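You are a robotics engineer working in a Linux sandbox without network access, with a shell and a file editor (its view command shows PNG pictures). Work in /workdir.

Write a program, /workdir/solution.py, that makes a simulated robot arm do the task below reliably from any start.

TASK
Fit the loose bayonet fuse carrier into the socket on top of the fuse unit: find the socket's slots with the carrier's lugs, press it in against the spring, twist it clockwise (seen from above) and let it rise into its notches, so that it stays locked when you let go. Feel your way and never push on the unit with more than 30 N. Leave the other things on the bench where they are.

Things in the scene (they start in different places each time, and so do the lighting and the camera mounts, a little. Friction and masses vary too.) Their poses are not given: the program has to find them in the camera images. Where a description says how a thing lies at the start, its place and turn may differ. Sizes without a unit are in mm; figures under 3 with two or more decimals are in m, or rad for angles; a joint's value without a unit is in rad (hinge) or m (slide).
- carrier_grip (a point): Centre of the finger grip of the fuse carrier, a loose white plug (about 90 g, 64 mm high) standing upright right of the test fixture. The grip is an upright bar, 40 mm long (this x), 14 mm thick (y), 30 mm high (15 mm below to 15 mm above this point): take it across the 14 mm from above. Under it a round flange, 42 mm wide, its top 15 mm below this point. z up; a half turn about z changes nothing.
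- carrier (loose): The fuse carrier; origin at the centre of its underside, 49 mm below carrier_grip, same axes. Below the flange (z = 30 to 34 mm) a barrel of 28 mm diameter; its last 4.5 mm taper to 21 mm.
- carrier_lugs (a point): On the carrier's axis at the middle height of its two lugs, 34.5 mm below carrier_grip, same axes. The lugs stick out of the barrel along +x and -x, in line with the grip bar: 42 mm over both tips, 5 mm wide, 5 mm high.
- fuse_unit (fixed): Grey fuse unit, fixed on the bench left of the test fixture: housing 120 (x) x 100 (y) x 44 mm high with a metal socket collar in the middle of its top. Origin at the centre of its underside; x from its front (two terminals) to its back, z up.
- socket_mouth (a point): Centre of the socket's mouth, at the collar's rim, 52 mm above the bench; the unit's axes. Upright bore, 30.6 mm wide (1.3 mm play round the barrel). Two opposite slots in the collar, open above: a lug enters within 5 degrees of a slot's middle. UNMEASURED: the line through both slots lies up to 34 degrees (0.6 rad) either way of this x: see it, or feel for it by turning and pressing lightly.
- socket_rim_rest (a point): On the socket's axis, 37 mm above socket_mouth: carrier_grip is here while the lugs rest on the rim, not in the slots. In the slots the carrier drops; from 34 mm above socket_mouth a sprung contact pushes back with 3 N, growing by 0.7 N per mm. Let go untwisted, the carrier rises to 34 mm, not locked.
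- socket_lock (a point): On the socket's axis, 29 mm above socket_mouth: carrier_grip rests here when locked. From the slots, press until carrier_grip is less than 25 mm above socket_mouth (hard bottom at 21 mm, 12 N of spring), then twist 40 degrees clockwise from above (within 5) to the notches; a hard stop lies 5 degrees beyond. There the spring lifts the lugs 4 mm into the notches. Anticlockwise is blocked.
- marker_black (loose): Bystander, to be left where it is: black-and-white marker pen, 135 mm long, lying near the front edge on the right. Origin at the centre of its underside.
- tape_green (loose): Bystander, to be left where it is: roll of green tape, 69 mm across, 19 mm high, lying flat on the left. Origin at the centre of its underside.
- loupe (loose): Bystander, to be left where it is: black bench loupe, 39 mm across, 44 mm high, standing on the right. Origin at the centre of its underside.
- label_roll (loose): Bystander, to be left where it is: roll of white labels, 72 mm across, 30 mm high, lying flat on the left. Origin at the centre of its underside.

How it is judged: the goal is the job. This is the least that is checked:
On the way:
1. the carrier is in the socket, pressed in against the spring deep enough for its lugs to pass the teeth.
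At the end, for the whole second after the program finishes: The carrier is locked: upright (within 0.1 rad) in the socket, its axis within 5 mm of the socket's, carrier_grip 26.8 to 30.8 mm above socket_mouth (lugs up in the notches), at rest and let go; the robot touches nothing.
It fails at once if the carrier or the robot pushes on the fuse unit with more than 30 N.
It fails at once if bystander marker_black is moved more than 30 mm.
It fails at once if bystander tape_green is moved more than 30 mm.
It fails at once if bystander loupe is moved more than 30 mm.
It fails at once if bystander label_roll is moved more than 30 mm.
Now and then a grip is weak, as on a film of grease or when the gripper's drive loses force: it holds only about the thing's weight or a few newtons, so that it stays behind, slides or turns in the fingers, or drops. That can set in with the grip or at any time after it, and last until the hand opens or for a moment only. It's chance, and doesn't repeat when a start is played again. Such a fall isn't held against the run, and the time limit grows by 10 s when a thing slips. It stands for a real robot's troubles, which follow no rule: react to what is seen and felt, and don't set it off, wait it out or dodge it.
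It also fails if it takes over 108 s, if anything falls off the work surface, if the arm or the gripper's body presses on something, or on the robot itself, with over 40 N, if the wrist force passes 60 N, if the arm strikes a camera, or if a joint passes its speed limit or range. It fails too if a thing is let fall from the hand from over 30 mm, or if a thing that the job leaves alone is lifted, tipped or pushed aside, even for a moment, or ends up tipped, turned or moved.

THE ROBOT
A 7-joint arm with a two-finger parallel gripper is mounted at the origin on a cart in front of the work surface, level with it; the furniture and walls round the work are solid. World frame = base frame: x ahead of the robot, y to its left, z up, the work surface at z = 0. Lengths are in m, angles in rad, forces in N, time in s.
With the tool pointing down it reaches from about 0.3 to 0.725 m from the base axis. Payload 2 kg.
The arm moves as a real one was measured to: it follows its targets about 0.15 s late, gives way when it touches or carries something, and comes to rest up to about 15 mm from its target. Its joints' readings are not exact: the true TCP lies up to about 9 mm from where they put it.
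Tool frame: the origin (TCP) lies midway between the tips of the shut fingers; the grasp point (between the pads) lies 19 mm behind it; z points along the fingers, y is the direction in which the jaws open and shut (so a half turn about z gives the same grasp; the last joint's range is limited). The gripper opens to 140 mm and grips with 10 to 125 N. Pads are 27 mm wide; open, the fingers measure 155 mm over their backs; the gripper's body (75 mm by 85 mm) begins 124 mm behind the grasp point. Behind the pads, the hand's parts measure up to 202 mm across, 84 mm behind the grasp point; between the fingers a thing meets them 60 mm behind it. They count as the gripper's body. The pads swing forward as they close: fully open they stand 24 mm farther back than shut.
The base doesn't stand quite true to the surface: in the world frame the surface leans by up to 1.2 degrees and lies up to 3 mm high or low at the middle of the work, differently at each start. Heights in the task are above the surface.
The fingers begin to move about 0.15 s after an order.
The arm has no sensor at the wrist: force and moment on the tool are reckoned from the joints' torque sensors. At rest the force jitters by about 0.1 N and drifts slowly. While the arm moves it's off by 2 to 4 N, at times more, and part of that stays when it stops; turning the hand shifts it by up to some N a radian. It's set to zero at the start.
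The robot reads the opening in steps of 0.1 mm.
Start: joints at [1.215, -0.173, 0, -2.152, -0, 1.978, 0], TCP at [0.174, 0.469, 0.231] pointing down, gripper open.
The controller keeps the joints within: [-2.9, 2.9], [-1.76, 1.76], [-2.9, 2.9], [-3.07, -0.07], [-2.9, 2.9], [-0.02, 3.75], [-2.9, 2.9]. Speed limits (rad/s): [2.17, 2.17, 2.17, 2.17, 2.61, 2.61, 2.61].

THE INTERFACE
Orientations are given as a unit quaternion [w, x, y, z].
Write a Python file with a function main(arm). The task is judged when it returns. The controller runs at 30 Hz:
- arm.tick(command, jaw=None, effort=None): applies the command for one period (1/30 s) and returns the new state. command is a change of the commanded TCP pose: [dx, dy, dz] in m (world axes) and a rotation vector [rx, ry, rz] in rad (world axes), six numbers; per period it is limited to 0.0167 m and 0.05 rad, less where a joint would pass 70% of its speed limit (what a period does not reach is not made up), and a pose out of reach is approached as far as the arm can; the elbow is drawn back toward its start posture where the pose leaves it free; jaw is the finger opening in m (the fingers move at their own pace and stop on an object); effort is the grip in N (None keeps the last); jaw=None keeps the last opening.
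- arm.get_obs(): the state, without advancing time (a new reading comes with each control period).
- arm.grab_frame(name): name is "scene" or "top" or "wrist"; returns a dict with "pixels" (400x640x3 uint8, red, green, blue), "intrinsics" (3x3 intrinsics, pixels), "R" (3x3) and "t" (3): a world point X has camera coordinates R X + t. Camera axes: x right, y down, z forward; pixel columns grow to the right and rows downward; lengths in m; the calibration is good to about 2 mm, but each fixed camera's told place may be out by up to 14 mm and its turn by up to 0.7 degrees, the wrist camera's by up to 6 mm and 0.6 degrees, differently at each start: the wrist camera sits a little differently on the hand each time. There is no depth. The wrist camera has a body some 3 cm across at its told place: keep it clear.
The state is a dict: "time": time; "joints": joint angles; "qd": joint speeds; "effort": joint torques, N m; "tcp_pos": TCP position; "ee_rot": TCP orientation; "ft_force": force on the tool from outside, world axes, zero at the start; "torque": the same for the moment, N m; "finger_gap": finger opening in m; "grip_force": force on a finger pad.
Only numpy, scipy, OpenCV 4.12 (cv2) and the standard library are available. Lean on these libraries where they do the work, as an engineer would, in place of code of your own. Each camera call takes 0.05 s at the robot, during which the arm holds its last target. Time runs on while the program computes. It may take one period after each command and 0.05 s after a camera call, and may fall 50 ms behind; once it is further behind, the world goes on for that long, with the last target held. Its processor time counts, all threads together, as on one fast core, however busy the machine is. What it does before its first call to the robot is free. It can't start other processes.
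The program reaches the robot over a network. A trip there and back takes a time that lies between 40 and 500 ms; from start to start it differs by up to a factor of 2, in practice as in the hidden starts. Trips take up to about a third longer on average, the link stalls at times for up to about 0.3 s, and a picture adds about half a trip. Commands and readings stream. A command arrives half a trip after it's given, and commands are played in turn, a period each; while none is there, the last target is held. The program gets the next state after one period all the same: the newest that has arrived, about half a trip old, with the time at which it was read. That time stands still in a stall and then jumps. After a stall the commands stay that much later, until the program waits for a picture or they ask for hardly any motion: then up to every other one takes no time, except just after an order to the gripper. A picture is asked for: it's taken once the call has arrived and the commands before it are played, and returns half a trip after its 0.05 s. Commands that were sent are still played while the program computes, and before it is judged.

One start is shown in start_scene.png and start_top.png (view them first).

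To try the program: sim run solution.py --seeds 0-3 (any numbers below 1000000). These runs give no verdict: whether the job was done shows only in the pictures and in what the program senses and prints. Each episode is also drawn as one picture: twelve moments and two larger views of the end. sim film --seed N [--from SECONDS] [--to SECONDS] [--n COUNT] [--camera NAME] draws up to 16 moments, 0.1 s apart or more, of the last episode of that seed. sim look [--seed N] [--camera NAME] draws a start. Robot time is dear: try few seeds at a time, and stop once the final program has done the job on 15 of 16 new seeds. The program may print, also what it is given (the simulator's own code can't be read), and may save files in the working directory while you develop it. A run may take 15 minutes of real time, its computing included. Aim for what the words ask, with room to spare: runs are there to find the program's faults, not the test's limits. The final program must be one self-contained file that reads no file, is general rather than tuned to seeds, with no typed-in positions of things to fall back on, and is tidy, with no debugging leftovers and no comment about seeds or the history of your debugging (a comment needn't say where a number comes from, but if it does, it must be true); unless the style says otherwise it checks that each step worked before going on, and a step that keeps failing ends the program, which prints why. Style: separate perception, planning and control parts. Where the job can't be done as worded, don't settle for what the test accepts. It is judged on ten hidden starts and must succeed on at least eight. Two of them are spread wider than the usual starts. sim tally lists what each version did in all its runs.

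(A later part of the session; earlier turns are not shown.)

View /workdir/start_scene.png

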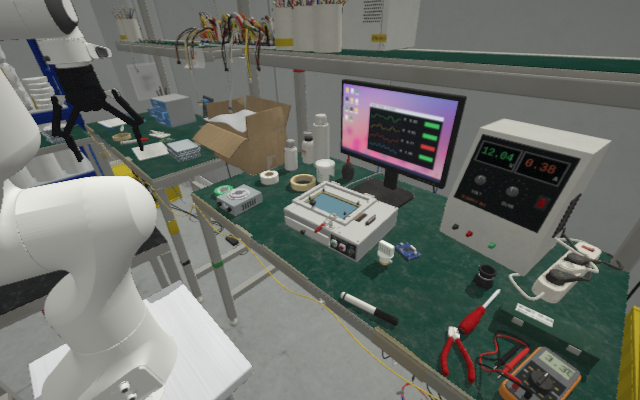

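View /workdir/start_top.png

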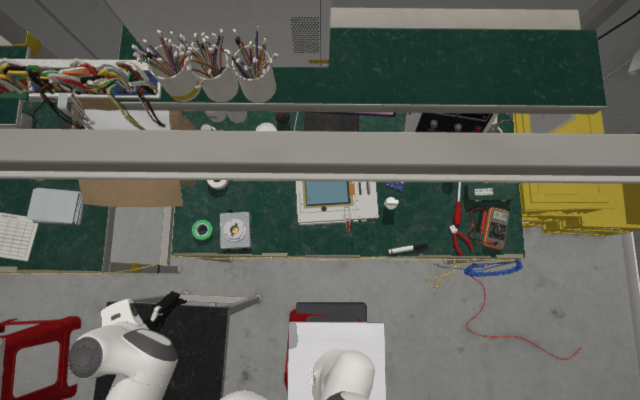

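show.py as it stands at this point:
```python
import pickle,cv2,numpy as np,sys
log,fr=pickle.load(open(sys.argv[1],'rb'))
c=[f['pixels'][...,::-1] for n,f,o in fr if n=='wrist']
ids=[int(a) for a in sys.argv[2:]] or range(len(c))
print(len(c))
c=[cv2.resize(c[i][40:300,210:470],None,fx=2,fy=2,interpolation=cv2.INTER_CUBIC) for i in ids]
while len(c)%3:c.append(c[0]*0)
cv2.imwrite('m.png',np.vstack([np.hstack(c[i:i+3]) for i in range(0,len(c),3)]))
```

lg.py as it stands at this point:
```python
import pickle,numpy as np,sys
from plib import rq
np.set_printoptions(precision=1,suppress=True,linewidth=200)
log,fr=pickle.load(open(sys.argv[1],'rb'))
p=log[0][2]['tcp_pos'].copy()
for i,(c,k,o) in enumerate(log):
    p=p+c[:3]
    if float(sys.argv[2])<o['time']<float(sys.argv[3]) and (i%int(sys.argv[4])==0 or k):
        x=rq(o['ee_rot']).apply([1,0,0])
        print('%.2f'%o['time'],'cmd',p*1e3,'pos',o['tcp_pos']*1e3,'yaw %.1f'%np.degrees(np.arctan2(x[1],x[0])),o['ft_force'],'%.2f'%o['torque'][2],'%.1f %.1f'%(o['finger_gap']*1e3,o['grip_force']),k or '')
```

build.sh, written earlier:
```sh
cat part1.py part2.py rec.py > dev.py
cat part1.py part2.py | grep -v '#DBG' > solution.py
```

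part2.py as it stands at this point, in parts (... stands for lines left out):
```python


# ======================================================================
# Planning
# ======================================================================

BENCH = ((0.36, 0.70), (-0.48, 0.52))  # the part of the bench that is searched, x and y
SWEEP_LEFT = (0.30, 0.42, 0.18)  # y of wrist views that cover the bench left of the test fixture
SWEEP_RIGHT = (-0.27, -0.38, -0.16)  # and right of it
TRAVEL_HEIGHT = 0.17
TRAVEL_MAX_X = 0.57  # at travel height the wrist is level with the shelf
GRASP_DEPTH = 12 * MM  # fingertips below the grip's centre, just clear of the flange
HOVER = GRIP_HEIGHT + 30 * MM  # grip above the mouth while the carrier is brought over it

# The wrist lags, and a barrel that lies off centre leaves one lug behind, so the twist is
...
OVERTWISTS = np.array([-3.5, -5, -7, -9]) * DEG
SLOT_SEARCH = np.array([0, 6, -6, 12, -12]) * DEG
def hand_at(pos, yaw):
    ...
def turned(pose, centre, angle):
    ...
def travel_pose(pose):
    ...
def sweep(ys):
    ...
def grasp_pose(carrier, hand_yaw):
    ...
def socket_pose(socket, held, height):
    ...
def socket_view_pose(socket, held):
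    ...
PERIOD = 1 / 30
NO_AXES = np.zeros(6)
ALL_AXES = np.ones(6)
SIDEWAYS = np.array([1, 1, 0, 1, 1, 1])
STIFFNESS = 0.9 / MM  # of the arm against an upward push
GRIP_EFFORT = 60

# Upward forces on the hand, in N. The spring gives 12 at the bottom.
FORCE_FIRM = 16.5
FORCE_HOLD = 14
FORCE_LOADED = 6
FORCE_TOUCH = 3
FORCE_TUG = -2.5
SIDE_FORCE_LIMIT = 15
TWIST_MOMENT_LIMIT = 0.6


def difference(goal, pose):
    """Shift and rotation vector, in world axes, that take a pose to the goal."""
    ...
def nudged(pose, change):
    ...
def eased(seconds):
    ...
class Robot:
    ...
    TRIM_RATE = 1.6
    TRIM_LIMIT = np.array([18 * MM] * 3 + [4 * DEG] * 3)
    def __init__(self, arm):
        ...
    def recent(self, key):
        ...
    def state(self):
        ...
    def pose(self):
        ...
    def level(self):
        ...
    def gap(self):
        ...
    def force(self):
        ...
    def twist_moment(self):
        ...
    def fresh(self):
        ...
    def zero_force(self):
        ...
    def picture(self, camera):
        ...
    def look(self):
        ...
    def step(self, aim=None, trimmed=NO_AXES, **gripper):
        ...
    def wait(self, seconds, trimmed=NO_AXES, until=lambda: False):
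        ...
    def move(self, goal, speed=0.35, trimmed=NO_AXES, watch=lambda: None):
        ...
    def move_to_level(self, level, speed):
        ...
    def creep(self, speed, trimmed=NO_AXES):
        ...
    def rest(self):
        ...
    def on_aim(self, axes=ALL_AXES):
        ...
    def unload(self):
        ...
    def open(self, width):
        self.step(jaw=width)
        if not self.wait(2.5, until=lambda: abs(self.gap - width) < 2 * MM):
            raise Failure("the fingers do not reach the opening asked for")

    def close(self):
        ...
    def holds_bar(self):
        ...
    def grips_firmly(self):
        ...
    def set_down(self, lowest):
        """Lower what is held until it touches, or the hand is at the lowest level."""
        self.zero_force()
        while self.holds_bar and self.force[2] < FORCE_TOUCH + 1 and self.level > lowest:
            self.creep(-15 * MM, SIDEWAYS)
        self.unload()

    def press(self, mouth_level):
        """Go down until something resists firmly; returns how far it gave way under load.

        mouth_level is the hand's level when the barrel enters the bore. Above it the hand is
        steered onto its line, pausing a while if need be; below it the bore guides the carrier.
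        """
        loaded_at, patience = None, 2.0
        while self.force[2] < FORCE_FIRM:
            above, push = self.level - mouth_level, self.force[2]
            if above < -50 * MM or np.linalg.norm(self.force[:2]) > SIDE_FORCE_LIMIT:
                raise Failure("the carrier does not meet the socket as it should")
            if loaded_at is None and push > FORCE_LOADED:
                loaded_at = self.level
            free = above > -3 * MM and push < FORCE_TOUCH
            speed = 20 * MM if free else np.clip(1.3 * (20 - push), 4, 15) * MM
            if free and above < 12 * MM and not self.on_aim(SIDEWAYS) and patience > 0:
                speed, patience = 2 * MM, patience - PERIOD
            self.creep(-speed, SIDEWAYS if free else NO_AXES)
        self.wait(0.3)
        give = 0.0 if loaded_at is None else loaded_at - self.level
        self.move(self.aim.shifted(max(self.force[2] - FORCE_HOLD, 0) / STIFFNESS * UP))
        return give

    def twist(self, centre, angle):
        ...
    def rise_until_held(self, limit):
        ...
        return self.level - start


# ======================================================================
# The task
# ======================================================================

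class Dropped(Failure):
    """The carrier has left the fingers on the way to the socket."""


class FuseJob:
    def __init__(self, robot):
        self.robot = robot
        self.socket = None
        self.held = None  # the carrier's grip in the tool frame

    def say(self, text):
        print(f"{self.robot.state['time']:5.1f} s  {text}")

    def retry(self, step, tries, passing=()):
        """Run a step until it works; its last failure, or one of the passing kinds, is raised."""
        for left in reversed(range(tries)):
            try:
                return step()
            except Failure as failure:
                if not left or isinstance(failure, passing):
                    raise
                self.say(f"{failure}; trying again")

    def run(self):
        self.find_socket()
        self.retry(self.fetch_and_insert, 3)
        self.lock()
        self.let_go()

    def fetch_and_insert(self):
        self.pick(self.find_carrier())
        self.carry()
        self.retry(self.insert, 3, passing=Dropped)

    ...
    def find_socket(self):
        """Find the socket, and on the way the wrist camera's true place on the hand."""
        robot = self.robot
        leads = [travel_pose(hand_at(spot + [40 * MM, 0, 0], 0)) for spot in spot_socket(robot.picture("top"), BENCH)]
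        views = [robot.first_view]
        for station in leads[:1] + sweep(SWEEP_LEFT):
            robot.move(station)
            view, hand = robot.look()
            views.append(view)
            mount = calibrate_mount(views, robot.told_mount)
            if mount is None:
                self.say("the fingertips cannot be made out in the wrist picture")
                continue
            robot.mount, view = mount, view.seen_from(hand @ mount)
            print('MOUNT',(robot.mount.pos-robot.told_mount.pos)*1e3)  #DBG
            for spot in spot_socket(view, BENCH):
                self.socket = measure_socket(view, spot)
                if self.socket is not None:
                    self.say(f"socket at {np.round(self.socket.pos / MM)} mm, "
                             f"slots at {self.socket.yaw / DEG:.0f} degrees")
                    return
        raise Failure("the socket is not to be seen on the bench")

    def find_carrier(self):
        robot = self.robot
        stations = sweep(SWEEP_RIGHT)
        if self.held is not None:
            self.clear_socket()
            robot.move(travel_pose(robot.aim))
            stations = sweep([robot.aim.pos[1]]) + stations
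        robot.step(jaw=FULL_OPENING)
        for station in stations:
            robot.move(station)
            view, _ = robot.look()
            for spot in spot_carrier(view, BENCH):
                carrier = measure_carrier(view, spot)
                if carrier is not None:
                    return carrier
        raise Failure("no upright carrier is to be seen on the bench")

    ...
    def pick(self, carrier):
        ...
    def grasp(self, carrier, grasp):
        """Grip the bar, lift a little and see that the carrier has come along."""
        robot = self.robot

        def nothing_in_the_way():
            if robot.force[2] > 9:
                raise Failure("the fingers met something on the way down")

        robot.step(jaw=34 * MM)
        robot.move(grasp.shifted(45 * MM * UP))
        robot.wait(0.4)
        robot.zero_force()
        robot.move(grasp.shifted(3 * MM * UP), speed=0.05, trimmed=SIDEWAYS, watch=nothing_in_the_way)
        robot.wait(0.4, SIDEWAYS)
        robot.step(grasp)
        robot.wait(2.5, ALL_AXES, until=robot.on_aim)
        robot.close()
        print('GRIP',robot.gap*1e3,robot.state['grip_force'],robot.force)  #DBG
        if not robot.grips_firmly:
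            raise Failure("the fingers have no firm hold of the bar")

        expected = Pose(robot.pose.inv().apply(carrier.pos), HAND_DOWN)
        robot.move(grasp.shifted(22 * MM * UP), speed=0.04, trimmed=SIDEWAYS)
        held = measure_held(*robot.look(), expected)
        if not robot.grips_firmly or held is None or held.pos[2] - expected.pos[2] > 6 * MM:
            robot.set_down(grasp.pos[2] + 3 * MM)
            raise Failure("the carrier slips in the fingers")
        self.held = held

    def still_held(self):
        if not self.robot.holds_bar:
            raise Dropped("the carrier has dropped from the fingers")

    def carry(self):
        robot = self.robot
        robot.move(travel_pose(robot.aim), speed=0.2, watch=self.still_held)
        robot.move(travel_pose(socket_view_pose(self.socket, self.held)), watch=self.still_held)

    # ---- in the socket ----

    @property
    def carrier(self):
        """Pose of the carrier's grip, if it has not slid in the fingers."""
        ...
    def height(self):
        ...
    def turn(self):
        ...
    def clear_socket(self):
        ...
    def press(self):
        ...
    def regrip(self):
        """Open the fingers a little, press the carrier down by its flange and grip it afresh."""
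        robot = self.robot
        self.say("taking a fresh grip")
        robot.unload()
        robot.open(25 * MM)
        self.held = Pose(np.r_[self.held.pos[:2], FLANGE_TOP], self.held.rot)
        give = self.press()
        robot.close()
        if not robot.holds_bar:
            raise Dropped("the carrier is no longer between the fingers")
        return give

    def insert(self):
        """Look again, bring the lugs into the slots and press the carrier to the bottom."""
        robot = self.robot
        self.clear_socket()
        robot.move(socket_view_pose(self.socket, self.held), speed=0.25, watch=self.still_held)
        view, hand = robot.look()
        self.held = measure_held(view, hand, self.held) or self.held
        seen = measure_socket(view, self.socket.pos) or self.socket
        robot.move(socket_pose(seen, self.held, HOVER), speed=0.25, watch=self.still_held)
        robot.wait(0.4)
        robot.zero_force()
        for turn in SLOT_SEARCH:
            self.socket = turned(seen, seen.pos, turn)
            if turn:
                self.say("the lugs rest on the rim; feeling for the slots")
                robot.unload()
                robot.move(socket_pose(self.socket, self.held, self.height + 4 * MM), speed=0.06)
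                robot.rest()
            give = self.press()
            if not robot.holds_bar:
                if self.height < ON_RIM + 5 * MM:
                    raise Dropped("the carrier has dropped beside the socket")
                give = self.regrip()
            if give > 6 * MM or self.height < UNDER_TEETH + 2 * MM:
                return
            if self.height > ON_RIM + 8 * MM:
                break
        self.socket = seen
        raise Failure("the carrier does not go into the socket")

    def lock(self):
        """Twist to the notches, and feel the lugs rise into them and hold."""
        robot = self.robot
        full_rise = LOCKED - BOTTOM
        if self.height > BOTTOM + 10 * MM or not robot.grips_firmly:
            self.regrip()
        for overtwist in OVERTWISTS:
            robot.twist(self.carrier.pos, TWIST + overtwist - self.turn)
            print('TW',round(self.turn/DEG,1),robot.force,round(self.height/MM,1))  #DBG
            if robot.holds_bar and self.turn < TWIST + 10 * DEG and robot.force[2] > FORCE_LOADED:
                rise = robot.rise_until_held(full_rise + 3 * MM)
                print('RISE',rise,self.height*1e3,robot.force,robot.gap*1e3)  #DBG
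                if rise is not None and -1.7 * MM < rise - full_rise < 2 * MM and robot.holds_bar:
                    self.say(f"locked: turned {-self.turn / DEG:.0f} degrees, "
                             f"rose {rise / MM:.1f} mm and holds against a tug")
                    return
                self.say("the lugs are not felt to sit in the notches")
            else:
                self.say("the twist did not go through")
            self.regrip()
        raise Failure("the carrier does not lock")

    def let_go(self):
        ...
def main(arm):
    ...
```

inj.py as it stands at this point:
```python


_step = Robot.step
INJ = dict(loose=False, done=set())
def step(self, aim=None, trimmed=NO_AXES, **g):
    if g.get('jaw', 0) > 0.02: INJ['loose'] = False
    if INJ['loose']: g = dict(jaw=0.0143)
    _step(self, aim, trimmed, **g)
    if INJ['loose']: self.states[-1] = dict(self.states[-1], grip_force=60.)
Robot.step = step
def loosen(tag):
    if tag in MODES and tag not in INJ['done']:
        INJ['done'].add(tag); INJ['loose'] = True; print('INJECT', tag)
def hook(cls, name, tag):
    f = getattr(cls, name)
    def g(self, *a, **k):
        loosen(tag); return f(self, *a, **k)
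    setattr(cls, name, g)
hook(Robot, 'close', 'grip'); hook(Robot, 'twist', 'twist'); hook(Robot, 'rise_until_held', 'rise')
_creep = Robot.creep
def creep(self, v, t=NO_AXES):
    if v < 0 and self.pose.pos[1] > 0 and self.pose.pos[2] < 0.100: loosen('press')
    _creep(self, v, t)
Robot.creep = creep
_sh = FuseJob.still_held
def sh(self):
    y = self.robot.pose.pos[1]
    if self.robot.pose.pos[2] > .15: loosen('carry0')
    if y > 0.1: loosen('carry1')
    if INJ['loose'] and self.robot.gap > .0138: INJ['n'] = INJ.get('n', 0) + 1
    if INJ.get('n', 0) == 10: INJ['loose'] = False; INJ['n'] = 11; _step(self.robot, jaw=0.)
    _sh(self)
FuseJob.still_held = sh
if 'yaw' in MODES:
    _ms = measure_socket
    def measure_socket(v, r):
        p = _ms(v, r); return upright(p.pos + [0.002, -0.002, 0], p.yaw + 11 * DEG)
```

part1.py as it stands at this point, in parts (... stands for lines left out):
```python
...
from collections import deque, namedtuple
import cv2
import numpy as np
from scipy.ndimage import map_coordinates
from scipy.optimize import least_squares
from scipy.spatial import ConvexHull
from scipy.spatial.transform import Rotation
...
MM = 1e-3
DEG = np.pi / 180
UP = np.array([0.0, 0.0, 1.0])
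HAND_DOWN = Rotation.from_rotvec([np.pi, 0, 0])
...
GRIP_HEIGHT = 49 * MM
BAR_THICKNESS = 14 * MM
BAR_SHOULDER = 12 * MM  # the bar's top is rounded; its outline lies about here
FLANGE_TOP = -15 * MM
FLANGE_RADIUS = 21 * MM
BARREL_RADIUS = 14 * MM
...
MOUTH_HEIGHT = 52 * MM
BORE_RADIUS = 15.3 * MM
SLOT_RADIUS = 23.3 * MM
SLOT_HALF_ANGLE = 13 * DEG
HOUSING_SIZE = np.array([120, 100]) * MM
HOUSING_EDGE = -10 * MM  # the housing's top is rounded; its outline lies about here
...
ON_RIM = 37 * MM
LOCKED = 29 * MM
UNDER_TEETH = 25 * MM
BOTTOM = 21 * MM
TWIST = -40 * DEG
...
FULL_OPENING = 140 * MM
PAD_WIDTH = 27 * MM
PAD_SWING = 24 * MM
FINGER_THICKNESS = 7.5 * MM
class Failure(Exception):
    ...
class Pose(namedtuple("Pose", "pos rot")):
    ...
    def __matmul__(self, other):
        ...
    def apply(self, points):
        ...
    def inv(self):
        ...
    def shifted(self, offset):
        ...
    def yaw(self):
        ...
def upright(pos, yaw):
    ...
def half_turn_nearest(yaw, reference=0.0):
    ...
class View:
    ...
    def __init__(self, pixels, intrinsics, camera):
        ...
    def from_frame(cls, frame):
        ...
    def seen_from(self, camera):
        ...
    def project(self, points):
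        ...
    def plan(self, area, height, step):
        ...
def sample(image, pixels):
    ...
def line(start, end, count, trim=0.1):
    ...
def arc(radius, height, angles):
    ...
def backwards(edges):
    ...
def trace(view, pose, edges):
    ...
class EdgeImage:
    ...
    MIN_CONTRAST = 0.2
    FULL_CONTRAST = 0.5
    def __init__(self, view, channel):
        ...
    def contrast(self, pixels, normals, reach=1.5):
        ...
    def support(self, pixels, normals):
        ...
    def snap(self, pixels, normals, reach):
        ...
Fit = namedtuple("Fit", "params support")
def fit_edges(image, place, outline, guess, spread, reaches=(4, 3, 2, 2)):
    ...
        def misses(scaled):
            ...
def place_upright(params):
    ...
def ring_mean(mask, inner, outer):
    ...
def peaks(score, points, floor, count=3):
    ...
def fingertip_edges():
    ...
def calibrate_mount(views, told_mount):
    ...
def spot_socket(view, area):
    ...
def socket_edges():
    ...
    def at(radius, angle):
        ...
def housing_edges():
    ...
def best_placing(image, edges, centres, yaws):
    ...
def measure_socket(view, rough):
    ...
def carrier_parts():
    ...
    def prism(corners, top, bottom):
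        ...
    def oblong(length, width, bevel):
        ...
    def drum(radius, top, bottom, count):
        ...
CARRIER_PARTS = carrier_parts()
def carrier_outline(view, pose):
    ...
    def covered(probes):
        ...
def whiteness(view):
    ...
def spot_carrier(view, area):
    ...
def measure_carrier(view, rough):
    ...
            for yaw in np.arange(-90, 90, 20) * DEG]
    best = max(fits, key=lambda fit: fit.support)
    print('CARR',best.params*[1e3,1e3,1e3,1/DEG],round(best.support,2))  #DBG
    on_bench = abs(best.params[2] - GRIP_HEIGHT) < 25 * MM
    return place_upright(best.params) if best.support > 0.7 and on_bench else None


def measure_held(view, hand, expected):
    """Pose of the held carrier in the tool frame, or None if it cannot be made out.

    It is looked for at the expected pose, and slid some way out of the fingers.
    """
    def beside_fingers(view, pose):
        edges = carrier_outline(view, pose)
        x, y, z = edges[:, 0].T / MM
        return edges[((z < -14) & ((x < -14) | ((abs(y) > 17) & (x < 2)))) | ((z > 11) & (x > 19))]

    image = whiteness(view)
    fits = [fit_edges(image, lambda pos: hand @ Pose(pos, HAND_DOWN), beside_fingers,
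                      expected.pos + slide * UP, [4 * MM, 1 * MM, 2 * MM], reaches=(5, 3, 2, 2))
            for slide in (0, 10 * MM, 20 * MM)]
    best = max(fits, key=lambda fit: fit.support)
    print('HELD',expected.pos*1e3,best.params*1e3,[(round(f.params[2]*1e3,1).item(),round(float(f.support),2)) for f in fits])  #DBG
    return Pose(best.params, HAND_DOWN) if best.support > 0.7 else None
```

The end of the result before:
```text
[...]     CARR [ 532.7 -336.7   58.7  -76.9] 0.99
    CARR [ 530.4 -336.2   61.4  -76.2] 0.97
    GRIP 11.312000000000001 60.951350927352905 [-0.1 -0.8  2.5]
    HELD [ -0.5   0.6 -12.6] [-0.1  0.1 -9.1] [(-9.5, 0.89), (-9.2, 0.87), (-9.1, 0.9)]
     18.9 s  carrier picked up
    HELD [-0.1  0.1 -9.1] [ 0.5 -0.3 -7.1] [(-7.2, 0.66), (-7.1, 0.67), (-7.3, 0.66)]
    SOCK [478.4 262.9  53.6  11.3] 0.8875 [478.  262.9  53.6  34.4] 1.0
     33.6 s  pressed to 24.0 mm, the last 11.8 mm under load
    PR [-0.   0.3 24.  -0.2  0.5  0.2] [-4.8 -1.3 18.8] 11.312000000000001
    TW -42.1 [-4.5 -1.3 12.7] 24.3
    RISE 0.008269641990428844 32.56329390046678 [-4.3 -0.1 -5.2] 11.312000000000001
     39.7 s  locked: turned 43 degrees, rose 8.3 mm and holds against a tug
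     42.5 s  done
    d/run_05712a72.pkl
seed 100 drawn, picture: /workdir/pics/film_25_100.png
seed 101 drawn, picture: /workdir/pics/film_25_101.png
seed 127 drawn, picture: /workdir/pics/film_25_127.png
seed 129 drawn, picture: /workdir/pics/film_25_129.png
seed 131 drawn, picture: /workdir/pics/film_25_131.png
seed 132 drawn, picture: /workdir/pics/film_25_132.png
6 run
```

```bash
cd /workdir; python3 - <<'E'
s=open('part2.py').read()
s=s.replace('''class Dropped(Failure):
    """The carrier has left the fingers on the way to the socket."""


''','').replace("raise Dropped(","raise Failure(")
s=s.replace('''    def retry(self, step, tries, passing=()):
        """Run a step until it works; its last failure, or one of the passing kinds, is raised."""''','''    def retry(self, step, tries, holding):
        """Run a step until it works, for as long as the hand holds the carrier, or not, as it must."""''').replace("if not left or isinstance(failure, passing):","if not left or self.robot.holds_bar != holding:")
s=s.replace("self.retry(self.fetch_and_insert, 3)","self.retry(self.fetch_and_insert, 3, holding=False)").replace("self.retry(self.insert, 3, passing=Dropped)","self.retry(self.insert, 3, holding=True)")
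s=s.replace('''            self.clear_socket()
            robot.move(travel_pose(robot.aim))
            stations = sweep([robot.aim.pos[1]]) + stations
''','''            self.clear_socket()
            stations = sweep([robot.aim.pos[1]]) + stations
        if robot.aim.pos[2] < TRAVEL_HEIGHT - 5 * MM:
            robot.move(travel_pose(robot.aim))
''').replace('''    def find_carrier(self):
''','''    def find_carrier(self):
        """Look for the carrier right of the fixture; after a drop, first below the hand."""
''')
s=s.replace("BENCH = ((0.36, 0.70), (-0.48, 0.52))  # the part of the bench that is searched, x and y\n","BENCH = ((0.36, 0.70), (-0.48, 0.52))  # the part of the bench that is searched, x and y\nBENCH_LEFT = (BENCH[0], (0.08, BENCH[1][1]))\n")
s=s.replace('''        leads = [travel_pose(hand_at(spot + [40 * MM, 0, 0], 0)) for spot in spot_socket(robot.picture("top"), BENCH)]
''','''        spots = spot_socket(robot.picture("top"), BENCH_LEFT)
        lead = [travel_pose(hand_at(spot + [40 * MM, 0, 0], 0)) for spot in spots[:1]]
''').replace("leads[:1] + sweep","lead + sweep").replace("spot_socket(view, BENCH)","spot_socket(view, BENCH_LEFT)")
open('part2.py','w').write(s)
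t=open('inj.py').read()
t=t.replace("loosen('press')","loosen('press')\n    if v < 0 and self.pose.pos[1] > 0: loosen('hover')\n    if 'hover' in INJ['done'] and INJ['loose']:\n        INJ['h'] = INJ.get('h', 0) + 1\n        if INJ['h'] == 18: INJ['loose'] = False; _step(self, jaw=0.)")
t=t.replace("jaw=0.0143","jaw=0.0148")
t+='''
if 'notop' in MODES:
    _ss = spot_socket
    def spot_socket(v, a): return [] if v.camera.pos[2] > 1 else _ss(v, a)
'''
open('inj.py','w').write(t)
E
sh build.sh; mk(){ (cat part1.py part2.py; echo "MODES='$1'.split(',')"; cat inj.py rec.py) > inj_$2.py; }
mk grip,hover,rise,notop a; mk yaw,twist b
sim run inj_a.py --seeds 17; sim run inj_b.py --seeds 18
```

```text
seed 17: ran (52.63 s, 0.92 s of it while the program computed)
  peaks (forces smoothed over 0.04 s; joint_speed as a share of its limit): {'wrist_N': 16.83, 'joint_speed': 0.24}
  printed:
    MOUNT [2.  0.4 4.3]
    SOCK [508.  320.5  59.5  -3.3] 1.0 [507.5 320.   59.5 -22.9] 0.9130434782608695
      4.0 s  socket at [508. 320.  59.] mm, slots at -23 degrees
    CARR [ 526.5 -305.    48.9  -15.2] 0.98
    CARR [ 525.5 -304.9   47.5  -13.6] 0.96
    INJECT grip
    GRIP 14.847000000000001 60.0 [ 0.4 -0.  -0.7]
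    HELD [ -0.   -0.1 -12. ] [-2.9 -1.3  7.5] [(-12.2, 0.0), (35.8, 0.0), (7.5, 0.17)]
     19.8 s  the carrier slips in the fingers
    CARR [ 525.2 -303.3   47.7  -14. ] 0.96
    GRIP 11.716000000000001 60.31302809715271 [-0.4  0.7  0.7]
    HELD [ -0.8  -0.3 -13.3] [ -1.5  -0.1 -13.8] [(-13.8, 0.97), (-14.0, 0.97), (-13.7, 0.97)]
     28.0 s  carrier picked up
    HELD [ -1.5  -0.1 -13.8] [ -1.3   0.  -12.9] [(-12.9, 0.63), (-12.7, 0.63), (-12.8, 0.63)]
    SOCK [507.1 320.2  58.8  -3.3] 0.925 [506.7 320.   58.8 -23.1] 0.9021739130434783
    INJECT hover
     38.6 s  pressed to 66.0 mm, the last 0.2 mm under load
    PR [ 1.   0.7 66.  -0.1 -0.5 -0.5] [-3.2 -0.9 16.5] 10.403
     38.6 s  the carrier does not go into the socket; trying again
    HELD [ -1.5  -0.1 -13.8] [0.1 1.8 2.5] [(2.5, 0.6), (2.0, 0.6), (3.6, 0.59)]
    SOCK [507.5 320.1  59.   -3.4] 0.8875 [507.  319.8  58.9 -22.9] 0.9239130434782609
     44.8 s  pressed to 65.7 mm, the last 0.7 mm under load
    PR [-0.1  0.8 65.7  0.3 -0.4 -0. ] [-3.8 -1.3 17.8] 10.403
     44.8 s  the carrier does not go into the socket; trying again
    HELD [ -1.5  -0.1 -13.8] [0.1 1.8 3.6] [(2.7, 0.63), (2.4, 0.63), (3.6, 0.65)]
    SOCK [507.5 320.1  58.9  -3.3] 0.9 [506.8 319.6  58.9 -22.9] 0.967391304347826
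     51.2 s  pressed to 65.9 mm, the last 0.6 mm under load
    PR [ 0.5  0.8 65.9  0.3 -0.3 -0.1] [-3.7  0.2 17.1] 10.403
     51.2 s  gave up: the carrier does not go into the socket
    d/run_053bb196.pkl
seed 17 drawn, picture: /workdir/pics/film_26_17.png
1 run
seed 18: ran (52.79 s, 0.53 s of it while the program computed)
  peaks (forces smoothed over 0.04 s; joint_speed as a share of its limit): {'wrist_N': 18.21, 'joint_speed': 0.3}
  printed:
    MOUNT [-5.   1.8  3.9]
    SOCK [536.5 290.2  57.7 -11.8] 0.9875 [535.9 290.1  57.7  20.4] 0.7282608695652174
      4.1 s  socket at [538. 288.  58.] mm, slots at 31 degrees
    CARR [ 438.  -302.1   53.7    8.8] 0.96
    CARR [ 435.9 -301.5   50.1   10.6] 0.99
    GRIP 11.716000000000001 60.82397051995031 [-2.   0.5  2.1]
    HELD [ -0.3  -1.2 -12.9] [ -1.6  -0.1 -13.4] [(-13.4, 0.95), (-13.4, 0.95), (-13.5, 0.95)]
     18.4 s  carrier picked up
    HELD [ -1.6  -0.1 -13.4] [ -1.2  -0.1 -12.4] [(-12.4, 0.77), (-12.0, 0.77), (-12.0, 0.77)]
    SOCK [536.  289.8  56.  -11.6] 0.9125 [535.4 289.4  56.   20.6] 0.8369565217391305
     32.9 s  pressed to 36.2 mm, the last 0.7 mm under load
    PR [-1.   1.6 36.2  0.1  0.3 -0.1] [-2.3 -1.5 18.8] 11.716000000000001
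     32.9 s  the lugs rest on the rim; feeling for the slots
     36.5 s  pressed to 37.4 mm, the last -0.5 mm under load
    PR [-0.5  2.5 37.4  0.2  0.2 -0.1] [-6.2 -4.8 17.5] 11.716000000000001
     36.5 s  the lugs rest on the rim; feeling for the slots
     42.3 s  pressed to 21.5 mm, the last 11.7 mm under load
    PR [-1.   2.4 21.5  0.4  0.4  1.2] [-2.9 -1.4 18.5] 11.716000000000001
    INJECT twist
    TW -43.0 [-3.2 -1.9 13.4] 21.6
    RISE 0.009509726518695805 31.102722919604883 [-0.5 -2.  -3. ] 14.847000000000001
     48.5 s  locked: turned 44 degrees, rose 9.5 mm and holds against a tug
     51.3 s  done
    d/run_05597eba.pkl
seed 18 drawn, picture: /workdir/pics/film_27_18.png
1 run
```

```bash
cd /workdir; python3 show.py d/run_053bb196.pkl 5 8 9 10 ; python3 lg.py d/run_053bb196.pkl 35 39 4; sim film --seed 17 --from 35.5 --to 38.5 --n 8 --camera wrist
```

View /workdir/m.png

```text
10
35.08 cmd [560.6 294.6 121.1] pos [569.8 283.6 116.9] yaw -23.0 [ 1.1 -0.5  0.5] 0.20 11.7 60.1 
35.22 cmd [546.3 300.6 121. ] pos [569.  285.2 116.8] yaw -22.9 [ 1.7 -2.3  0.3] 0.38 11.7 60.1 
35.35 cmd [530.8 307.  120.8] pos [563.1 291.4 116.2] yaw -22.5 [ 3.7 -2.5  0.5] 0.63 11.7 60.1 
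35.48 cmd [517.3 312.6 120.6] pos [549.5 299.2 115.2] yaw -22.2 [ 3.  -1.4  0.5] 0.54 11.7 60.1 
35.62 cmd [509.  316.1 120.6] pos [533.3 306.6 115.5] yaw -22.2 [ 2.6 -0.8  0.2] 0.50 11.7 60.1 
35.76 cmd [507.8 316.6 120.5] pos [517.8 311.9 116.4] yaw -22.2 [ 2.8 -0.7  0.3] 0.54 11.7 60.1 
35.88 cmd [507.8 316.6 120.5] pos [508.7 314.  116.9] yaw -22.2 [ 2.1 -0.3  0. ] 0.48 11.7 60.1 
36.01 cmd [507.8 316.6 120.5] pos [506.2 313.5 117.1] yaw -22.3 [ 1.9 -0.3 -0.4] 0.38 11.7 60.1 
36.12 cmd [507.9 316.9 119.9] pos [507.1 312.  116.9] yaw -22.5 [ 1.8  0.  -0.6] 0.23 11.7 60.1 {'jaw': 0.0148}
36.15 cmd [507.9 317.3 119.2] pos [507.4 311.6 116.8] yaw -22.6 [ 1.5 -0.4 -0.7] 0.22 11.7 60.1 {'jaw': 0.0148}
36.18 cmd [508.  317.7 118.5] pos [507.6 311.4 116.7] yaw -22.6 [ 1.5 -0.3 -0.7] 0.18 11.7 60.1 {'jaw': 0.0148}
36.22 cmd [508.  318.1 117.9] pos [507.7 311.3 116.7] yaw -22.7 [ 1.4  0.  -0.7] 0.14 11.7 60.1 {'jaw': 0.0148}
36.26 cmd [508.  318.6 117.2] pos [507.8 311.4 116.6] yaw -22.7 [ 1.1  0.  -0.7] 0.14 11.7 60.1 {'jaw': 0.0148}
36.28 cmd [508.  319.  116.5] pos [507.7 311.4 116.6] yaw -22.7 [ 1.1  0.1 -0.7] 0.11 11.7 60.1 {'jaw': 0.0148}
36.32 cmd [508.  319.4 115.9] pos [507.7 311.6 116.6] yaw -22.7 [ 1.1 -0.2 -0.5] 0.16 11.7 60.1 {'jaw': 0.0148}
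36.35 cmd [508.1 319.8 115.2] pos [507.7 311.9 116.5] yaw -22.7 [ 1.2 -0.2 -0.2] 0.19 11.7 60.1 {'jaw': 0.0148}
36.38 cmd [508.1 320.2 114.5] pos [507.6 312.3 116.3] yaw -22.7 [ 0.9 -0.3  0.2] 0.19 13.6 14.0 {'jaw': 0.0148}
36.42 cmd [508.1 320.6 113.9] pos [507.6 312.7 115.9] yaw -22.7 [ 0.9 -0.8  0.9] 0.22 14.6 0.0 {'jaw': 0.0148}
36.45 cmd [508.1 320.9 113.2] pos [507.7 313.2 115.5] yaw -22.8 [ 1.4 -0.8  1. ] 0.29 14.7 0.0 {'jaw': 0.0148}
36.49 cmd [508.1 321.3 112.5] pos [507.9 314.1 115.1] yaw -22.8 [ 0.8 -0.9  1. ] 0.25 14.8 0.1 {'jaw': 0.0148}
36.52 cmd [508.2 321.5 111.9] pos [507.9 314.5 114.8] yaw -22.8 [ 0.9 -0.8  1.1] 0.22 14.8 0.2 {'jaw': 0.0148}
36.56 cmd [508.2 321.8 111.2] pos [508.  315.  114.1] yaw -22.9 [ 0.9 -1.   1.3] 0.24 14.8 0.1 {'jaw': 0.0148}
36.59 cmd [508.2 322.  110.5] pos [508.  315.4 113.4] yaw -22.9 [ 1.2 -0.8  1.4] 0.28 14.8 0.1 {'jaw': 0.0148}
36.62 cmd [508.2 322.2 109.9] pos [508.  315.6 112.9] yaw -23.0 [ 1.3 -0.7  1.6] 0.27 14.8 0.2 {'jaw': 0.0148}
36.65 cmd [508.2 322.4 109.2] pos [508.  315.9 112.2] yaw -23.0 [ 1.4 -0.7  2.7] 0.29 14.8 0.9 {'jaw': 0.0148}
36.69 cmd [508.2 322.4 109.2] pos [508.2 316.4 111.6] yaw -23.1 [ 0.7 -1.1  5.4] 0.27 14.8 2.5 {'jaw': 0.0}
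36.83 cmd [508.2 322.6 107. ] pos [508.8 318.1 111.2] yaw -23.2 [ 0.6 -0.4  5.9] 0.22 14.8 2.6 
36.95 cmd [508.2 322.6 105. ] pos [509.  319.1 111. ] yaw -23.3 [-1.3 -0.9 11.7] 0.10 12.9 24.0 
37.08 cmd [508.2 322.6 103. ] pos [509.3 319.6 111.3] yaw -23.4 [-0.7 -1.   8.4] 0.13 10.4 60.4 
37.21 cmd [508.2 322.6 101.2] pos [509.2 319.5 111.2] yaw -23.4 [-0.7 -0.8 10.2] 0.13 10.4 60.6 
37.35 cmd [508.2 322.6  99.6] pos [509.2 319.6 111.1] yaw -23.5 [-0.8 -1.2 12.5] 0.15 10.4 60.9 
37.48 cmd [508.2 322.6  98.3] pos [509.1 319.6 111.1] yaw -23.5 [-0.9 -1.3 13.8] 0.17 10.4 61.2 
37.62 cmd [508.2 322.6  97.4] pos [509.1 319.7 111. ] yaw -23.5 [-1.1 -1.3 15. ] 0.18 10.4 61.4 
37.76 cmd [508.2 322.6  96.6] pos [509.1 319.7 111. ] yaw -23.5 [-1.2 -1.4 16.2] 0.18 10.4 61.6 
37.88 cmd [508.2 322.6  96.3] pos [509.1 319.8 110.9] yaw -23.5 [-1.3 -1.4 16.8] 0.20 10.4 61.7 
38.02 cmd [508.2 322.6  96.3] pos [509.1 319.9 110.9] yaw -23.6 [-1.5 -1.5 17.4] 0.16 10.4 61.8 
38.15 cmd [508.2 322.6  96.3] pos [509.1 319.9 110.9] yaw -23.6 [-1.4 -1.2 17.4] 0.15 10.4 61.8 
38.29 cmd [508.2 322.6  97.7] pos [509.1 319.9 110.9] yaw -23.6 [-1.6 -1.2 17.5] 0.15 10.4 61.8 
38.42 cmd [508.2 322.6  99.7] pos [509.1 319.9 110.9] yaw -23.6 [-1.4 -1.1 16.9] 0.14 10.4 61.8 
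38.56 cmd [508.2 322.6 100.7] pos [509.2 319.9 111. ] yaw -23.6 [-1.3 -1.1 15.4] 0.13 10.4 61.6 
38.67 cmd [508.2 322.6 102.3] pos [509.2 319.9 111. ] yaw -23.7 [-1.3 -0.8 14.1] 0.11 10.4 61.4 
38.82 cmd [508.2 322.6 106.2] pos [509.2 319.9 111.1] yaw -23.7 [-1.3 -0.7 13.4] 0.10 10.4 61.3 
38.95 cmd [508.2 322.6 111.3] pos [509.3 319.9 111.2] yaw -23.7 [-0.9 -0.4 10.9] 0.10 10.4 60.9 
picture: /workdir/pics/part_1_17.png
Traceback (most recent call last):
  File "/workdir/show.py", line 6, in <module>
    c=[cv2.resize(c[i][40:300,210:470],None,fx=2,fy=2,interpolation=cv2.INTER_CUBIC) for i in ids]
                  ~^^^
IndexError: list index out of range
```

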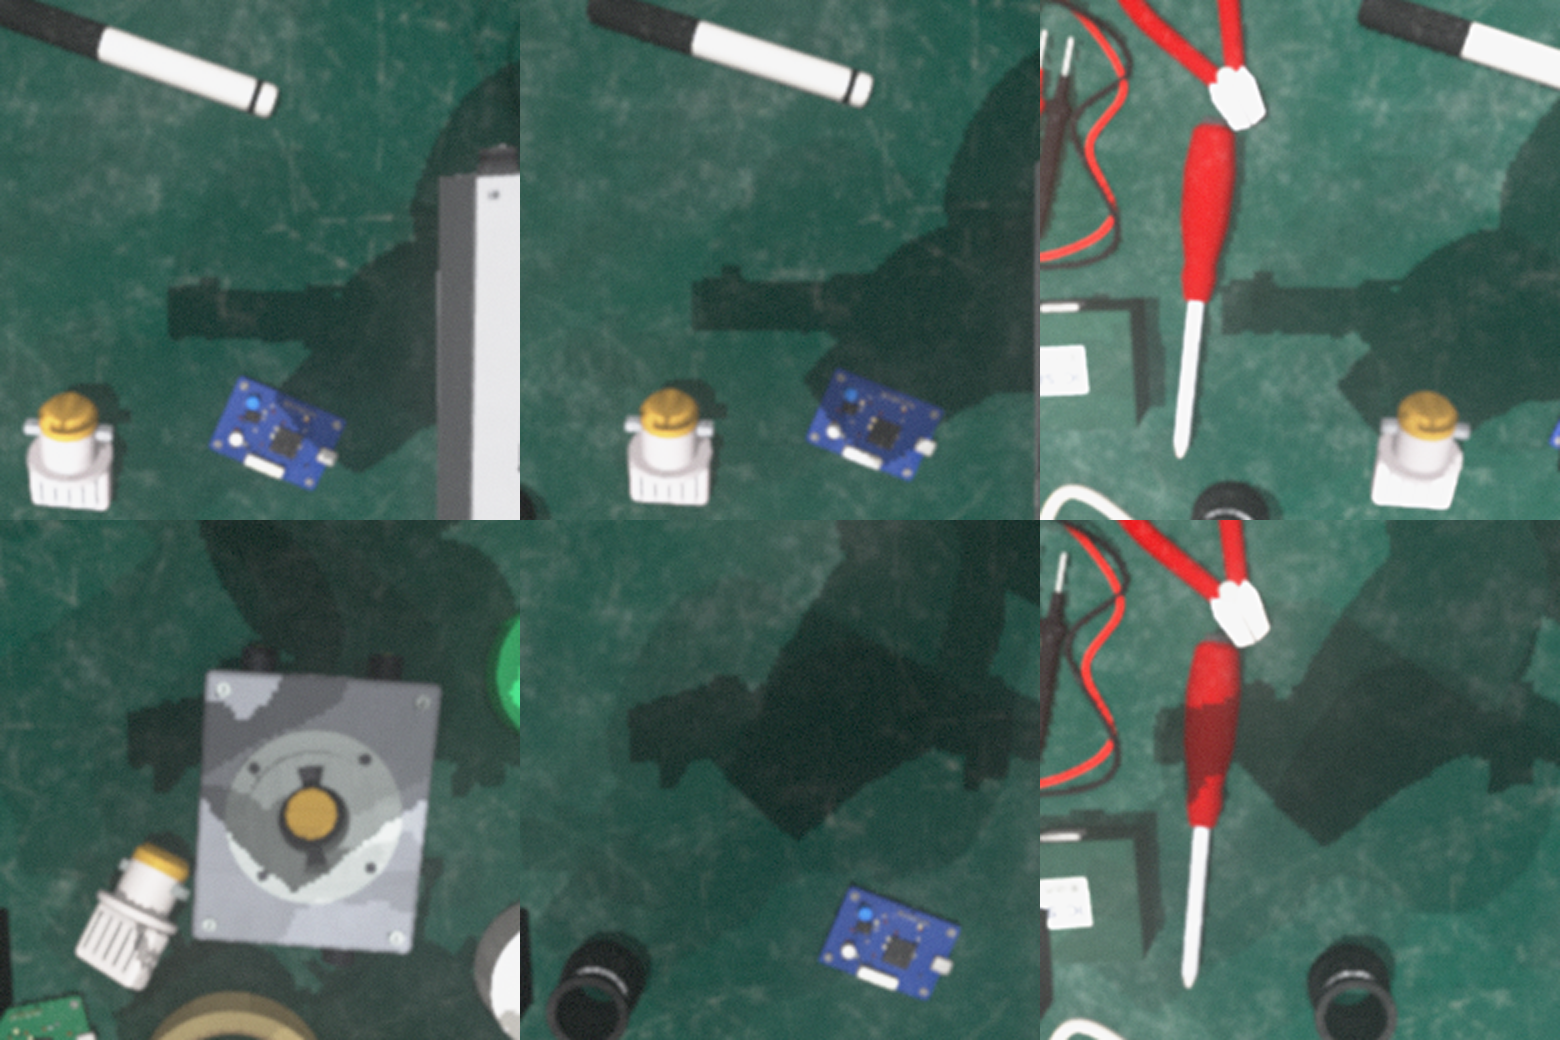

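```bash
cd /workdir; python3 show.py d/run_053bb196.pkl 7 8 9
```

View /workdir/m.png

View /workdir/pics/film_26_17.png

```text
10
```

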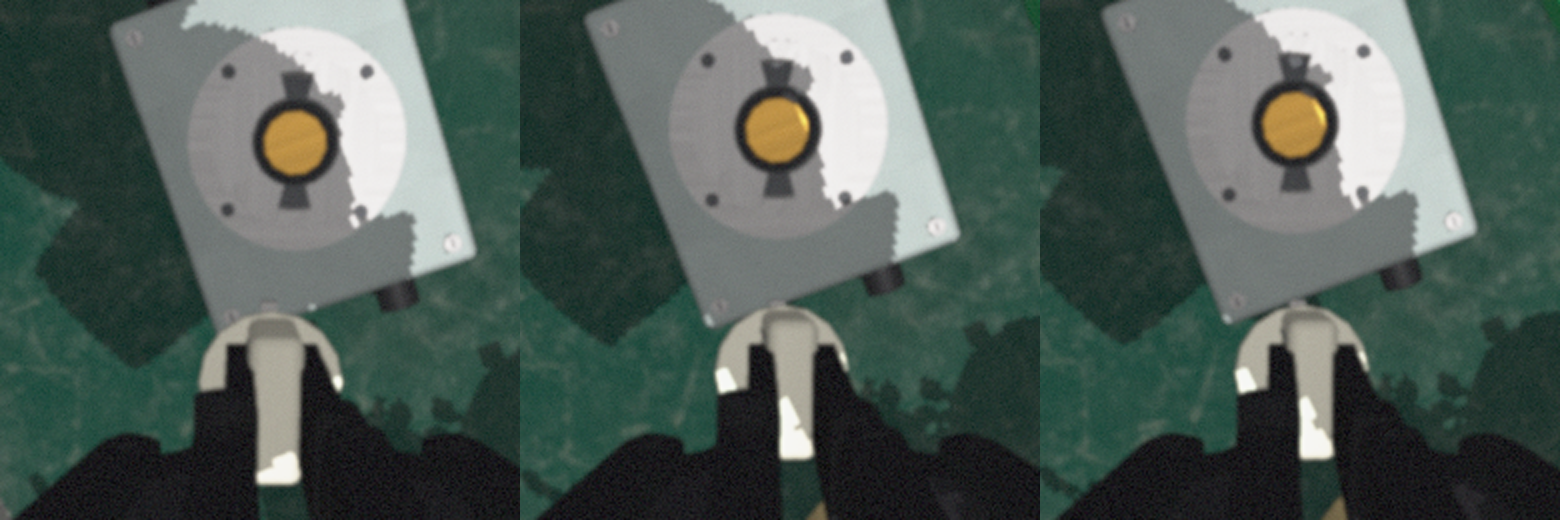

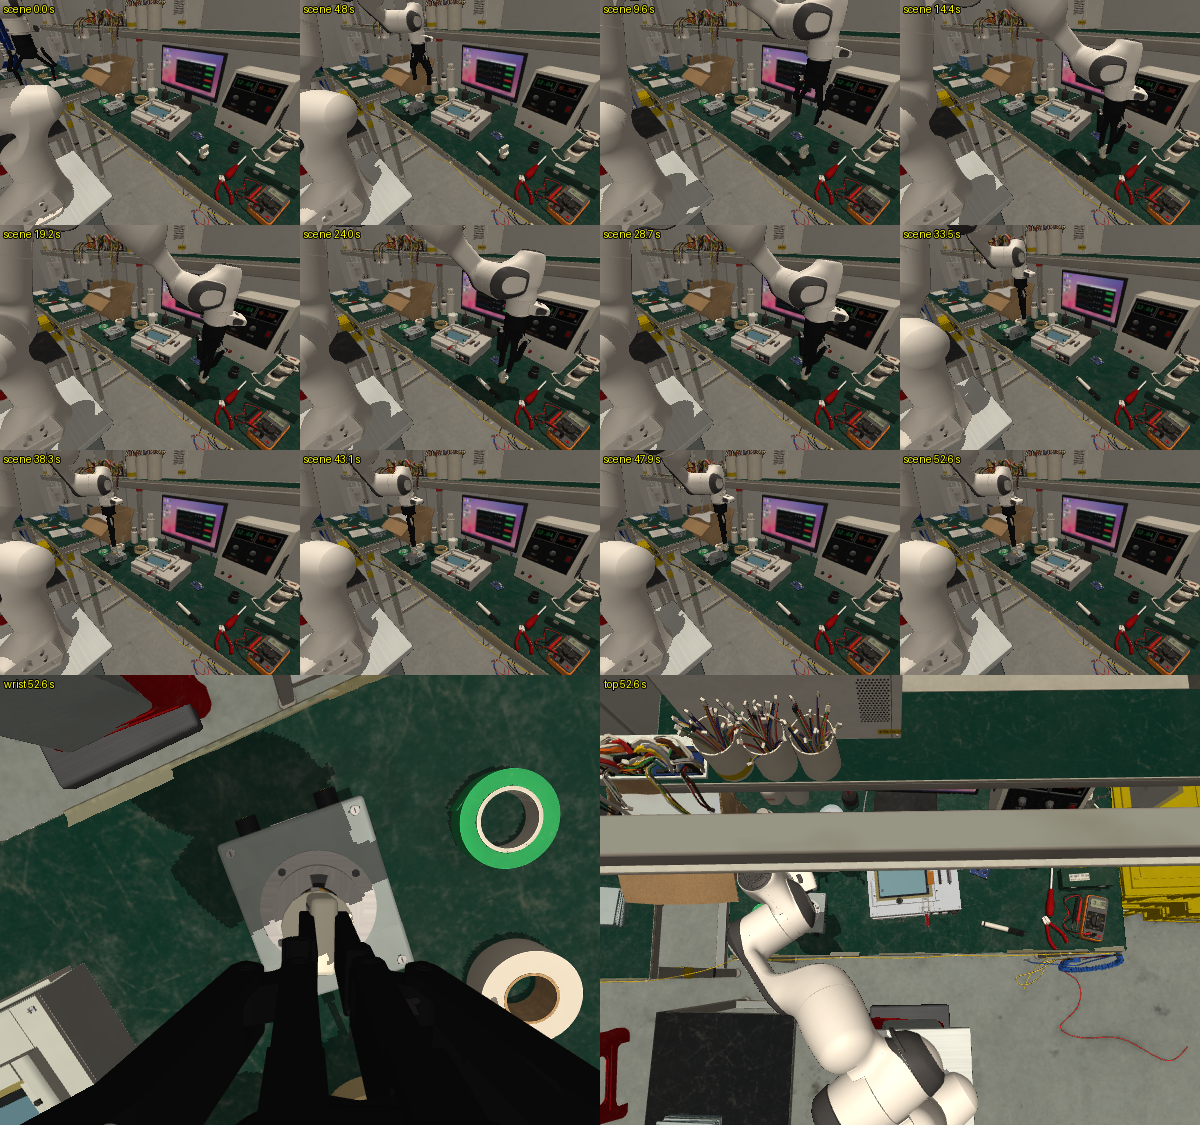

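```bash
cd /workdir; python3 - <<'E'
s=open('part1.py').read()
s=s.replace("def measure_held(view, hand, expected):","def measure_held(view, hand, expected, least_support):").replace("return Pose(best.params, HAND_DOWN) if best.support > 0.7 else None","return Pose(best.params, HAND_DOWN) if best.support > least_support else None")
open('part1.py','w').write(s)
s=open('part2.py').read()
def rep(a,b):
    global s
    assert a in s,a
    s=s.replace(a,b)
rep("FORCE_TOUCH = 3\n","")
rep("FORCE_LOADED = 6\n","FORCE_LOADED = 6  # more than the reading shifts when the arm changes direction\n")
rep("self.force[2] < FORCE_TOUCH + 1 and","self.force[2] < FORCE_LOADED and")
rep("""            if loaded_at is None and push > FORCE_LOADED:
                loaded_at = self.level
            free = above > -3 * MM and push < FORCE_TOUCH
            speed = 20 * MM if free else np.clip(1.3 * (20 - push), 4, 15) * MM
""","""            if push < FORCE_LOADED:
                unloaded_at = self.level
            free = above > -3 * MM and push < FORCE_LOADED
            speed = 18 * MM if free else np.clip(1.3 * (20 - push), 4, 15) * MM
""")
rep("loaded_at, patience = None, 2.0","unloaded_at, patience = self.level, 2.0")
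rep("give = 0.0 if loaded_at is None else loaded_at - self.level","give = unloaded_at - self.level")
rep("measure_held(*robot.look(), expected)","measure_held(*robot.look(), expected, least_support=0.7)")
rep("measure_held(view, hand, self.held) or","measure_held(view, hand, self.held, least_support=0.55) or")
rep("        self.held = held\n","        self.held, self.picked_at = held, grasp\n")
rep("        self.held = None  # the carrier's grip in the tool frame\n","        self.held = None  # the carrier's grip in the tool frame\n        self.picked_at = None  # the hand's pose when it took the carrier\n")
rep("""        self.carry()
        self.retry(self.insert, 3, holding=True)
""","""        self.carry(socket_view_pose(self.socket, self.held))
        try:
            self.retry(self.insert, 2, holding=True)
        except Failure:
            if self.robot.holds_bar:
                self.put_back()
            raise
""")
rep("""    def carry(self):
        robot = self.robot
        robot.move(travel_pose(robot.aim), speed=0.2, watch=self.still_held)
        robot.move(travel_pose(socket_view_pose(self.socket, self.held)), watch=self.still_held)
""","""    def carry(self, goal):
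        \"\"\"Go up to travel height and over to above a pose.\"\"\"
        robot = self.robot
        robot.move(travel_pose(robot.aim), speed=0.2, watch=self.still_held)
        robot.move(travel_pose(goal), watch=self.still_held)

    def put_back(self):
        \"\"\"Stand the carrier where it came from, so that it straightens and can be taken afresh.\"\"\"
        robot = self.robot
        self.say("standing the carrier back on the bench")
        self.clear_socket()
        self.carry(self.picked_at)
        robot.move(self.picked_at.shifted(40 * MM * UP), speed=0.2, watch=self.still_held)
        robot.rest()
        robot.set_down(self.picked_at.pos[2] - 3 * MM)
        robot.open(34 * MM)
        robot.move_to_level(robot.aim.pos[2] + 45 * MM, speed=0.15)
""")
rep("""        if self.height > BOTTOM + 10 * MM or not robot.grips_firmly:""","""        above_flange = robot.level - (self.socket.pos[2] + BOTTOM + FLANGE_TOP)
        if above_flange > 12 * MM or not robot.grips_firmly:""")
rep('''"""Look for the carrier right of the fixture; after a drop, first below the hand."""''','''"""Look for the carrier right of the fixture; once it has been held, first below the hand."""''')
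open('part2.py','w').write(s)
E
sh build.sh; mk(){ (cat part1.py part2.py; echo "MODES='$1'.split(',')"; cat inj.py rec.py) > inj_$2.py; }
mk hover a; sim run inj_a.py --seeds 17,19 | grep -v -e CARR -e MOUNT -e SOCK
```

```text
seed 17: ran (46.9 s, 0.44 s of it while the program computed)
  peaks (forces smoothed over 0.04 s; joint_speed as a share of its limit): {'wrist_N': 18.96, 'joint_speed': 0.25}
  printed:
      3.8 s  socket at [507. 321.  60.] mm, slots at -23 degrees
    GRIP 11.615 60.71416139602661 [-1.   1.3 -0.7]
    HELD [ -0.6  -0.3 -12.3] [ -0.9  -0.3 -12.7] [(-12.7, 0.95), (-12.6, 0.95), (-12.7, 0.95)]
     17.4 s  carrier picked up
    HELD [ -0.9  -0.3 -12.7] [ -0.6  -0.1 -11.6] [(-11.7, 0.61), (-11.6, 0.63), (-11.8, 0.61)]
    INJECT hover
     31.4 s  pressed to 38.6 mm, the last 10.3 mm under load
    PR [ 0.1  1.8 38.6 -0.   0.3 -0.5] [-3.5  1.4 16.1] 10.403
     31.4 s  taking a fresh grip
     36.2 s  pressed to 22.8 mm, the last 10.8 mm under load
    PR [ 1.8 -3.9 22.8 -0.4  0.6 -0.9] [-3.1 -1.9 18.2] 25.048000000000002
    TW -41.7 [-6.  -2.2 13.7] 23.7
    RISE 0.008074251415721573 31.7519318486017 [-4.4 -0.8 -4.8] 11.817
     42.7 s  locked: turned 42 degrees, rose 8.1 mm and holds against a tug
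     45.5 s  done
    d/run_053bb196.pkl
seed 19: ran (48.28 s, 0.52 s of it while the program computed)
  peaks (forces smoothed over 0.04 s; joint_speed as a share of its limit): {'wrist_N': 17.05, 'joint_speed': 0.25}
  printed:
      3.8 s  socket at [479. 331.  56.] mm, slots at -25 degrees
    GRIP 11.615 60.86572766304016 [-0.2 -0.4  2.2]
    HELD [ -0.7  -0.1 -12.8] [ -0.2  -0.2 -12.5] [(-12.5, 0.94), (-12.4, 0.89), (-12.4, 0.9)]
     17.9 s  carrier picked up
    HELD [ -0.2  -0.2 -12.5] [  0.3  -0.3 -11.6] [(-11.6, 0.92), (-11.6, 0.94), (-11.5, 0.94)]
    INJECT hover
     32.5 s  pressed to 36.6 mm, the last 12.2 mm under load
    PR [ 2.   1.3 36.6 -0.1  0.3 -0. ] [ 1.9  2.1 18.5] 10.403
     32.5 s  taking a fresh grip
     37.3 s  pressed to 22.4 mm, the last 10.9 mm under load
    PR [-3.7 -3.  22.4 -0.9  1.4  0. ] [-0.6 -0.  17.9] 25.048000000000002
    TW -41.9 [ 0.9  2.6 11.2] 23.5
    RISE 0.007801372444599275 31.33565410205729 [ 0.2  2.1 -4. ] 11.716000000000001
     44.3 s  locked: turned 42 degrees, rose 7.8 mm and holds against a tug
     46.9 s  done
    d/run_057ebd7d.pkl
seed 17 drawn, picture: /workdir/pics/film_29_17.png
seed 19 drawn, picture: /workdir/pics/film_29_19.png
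2 run
```

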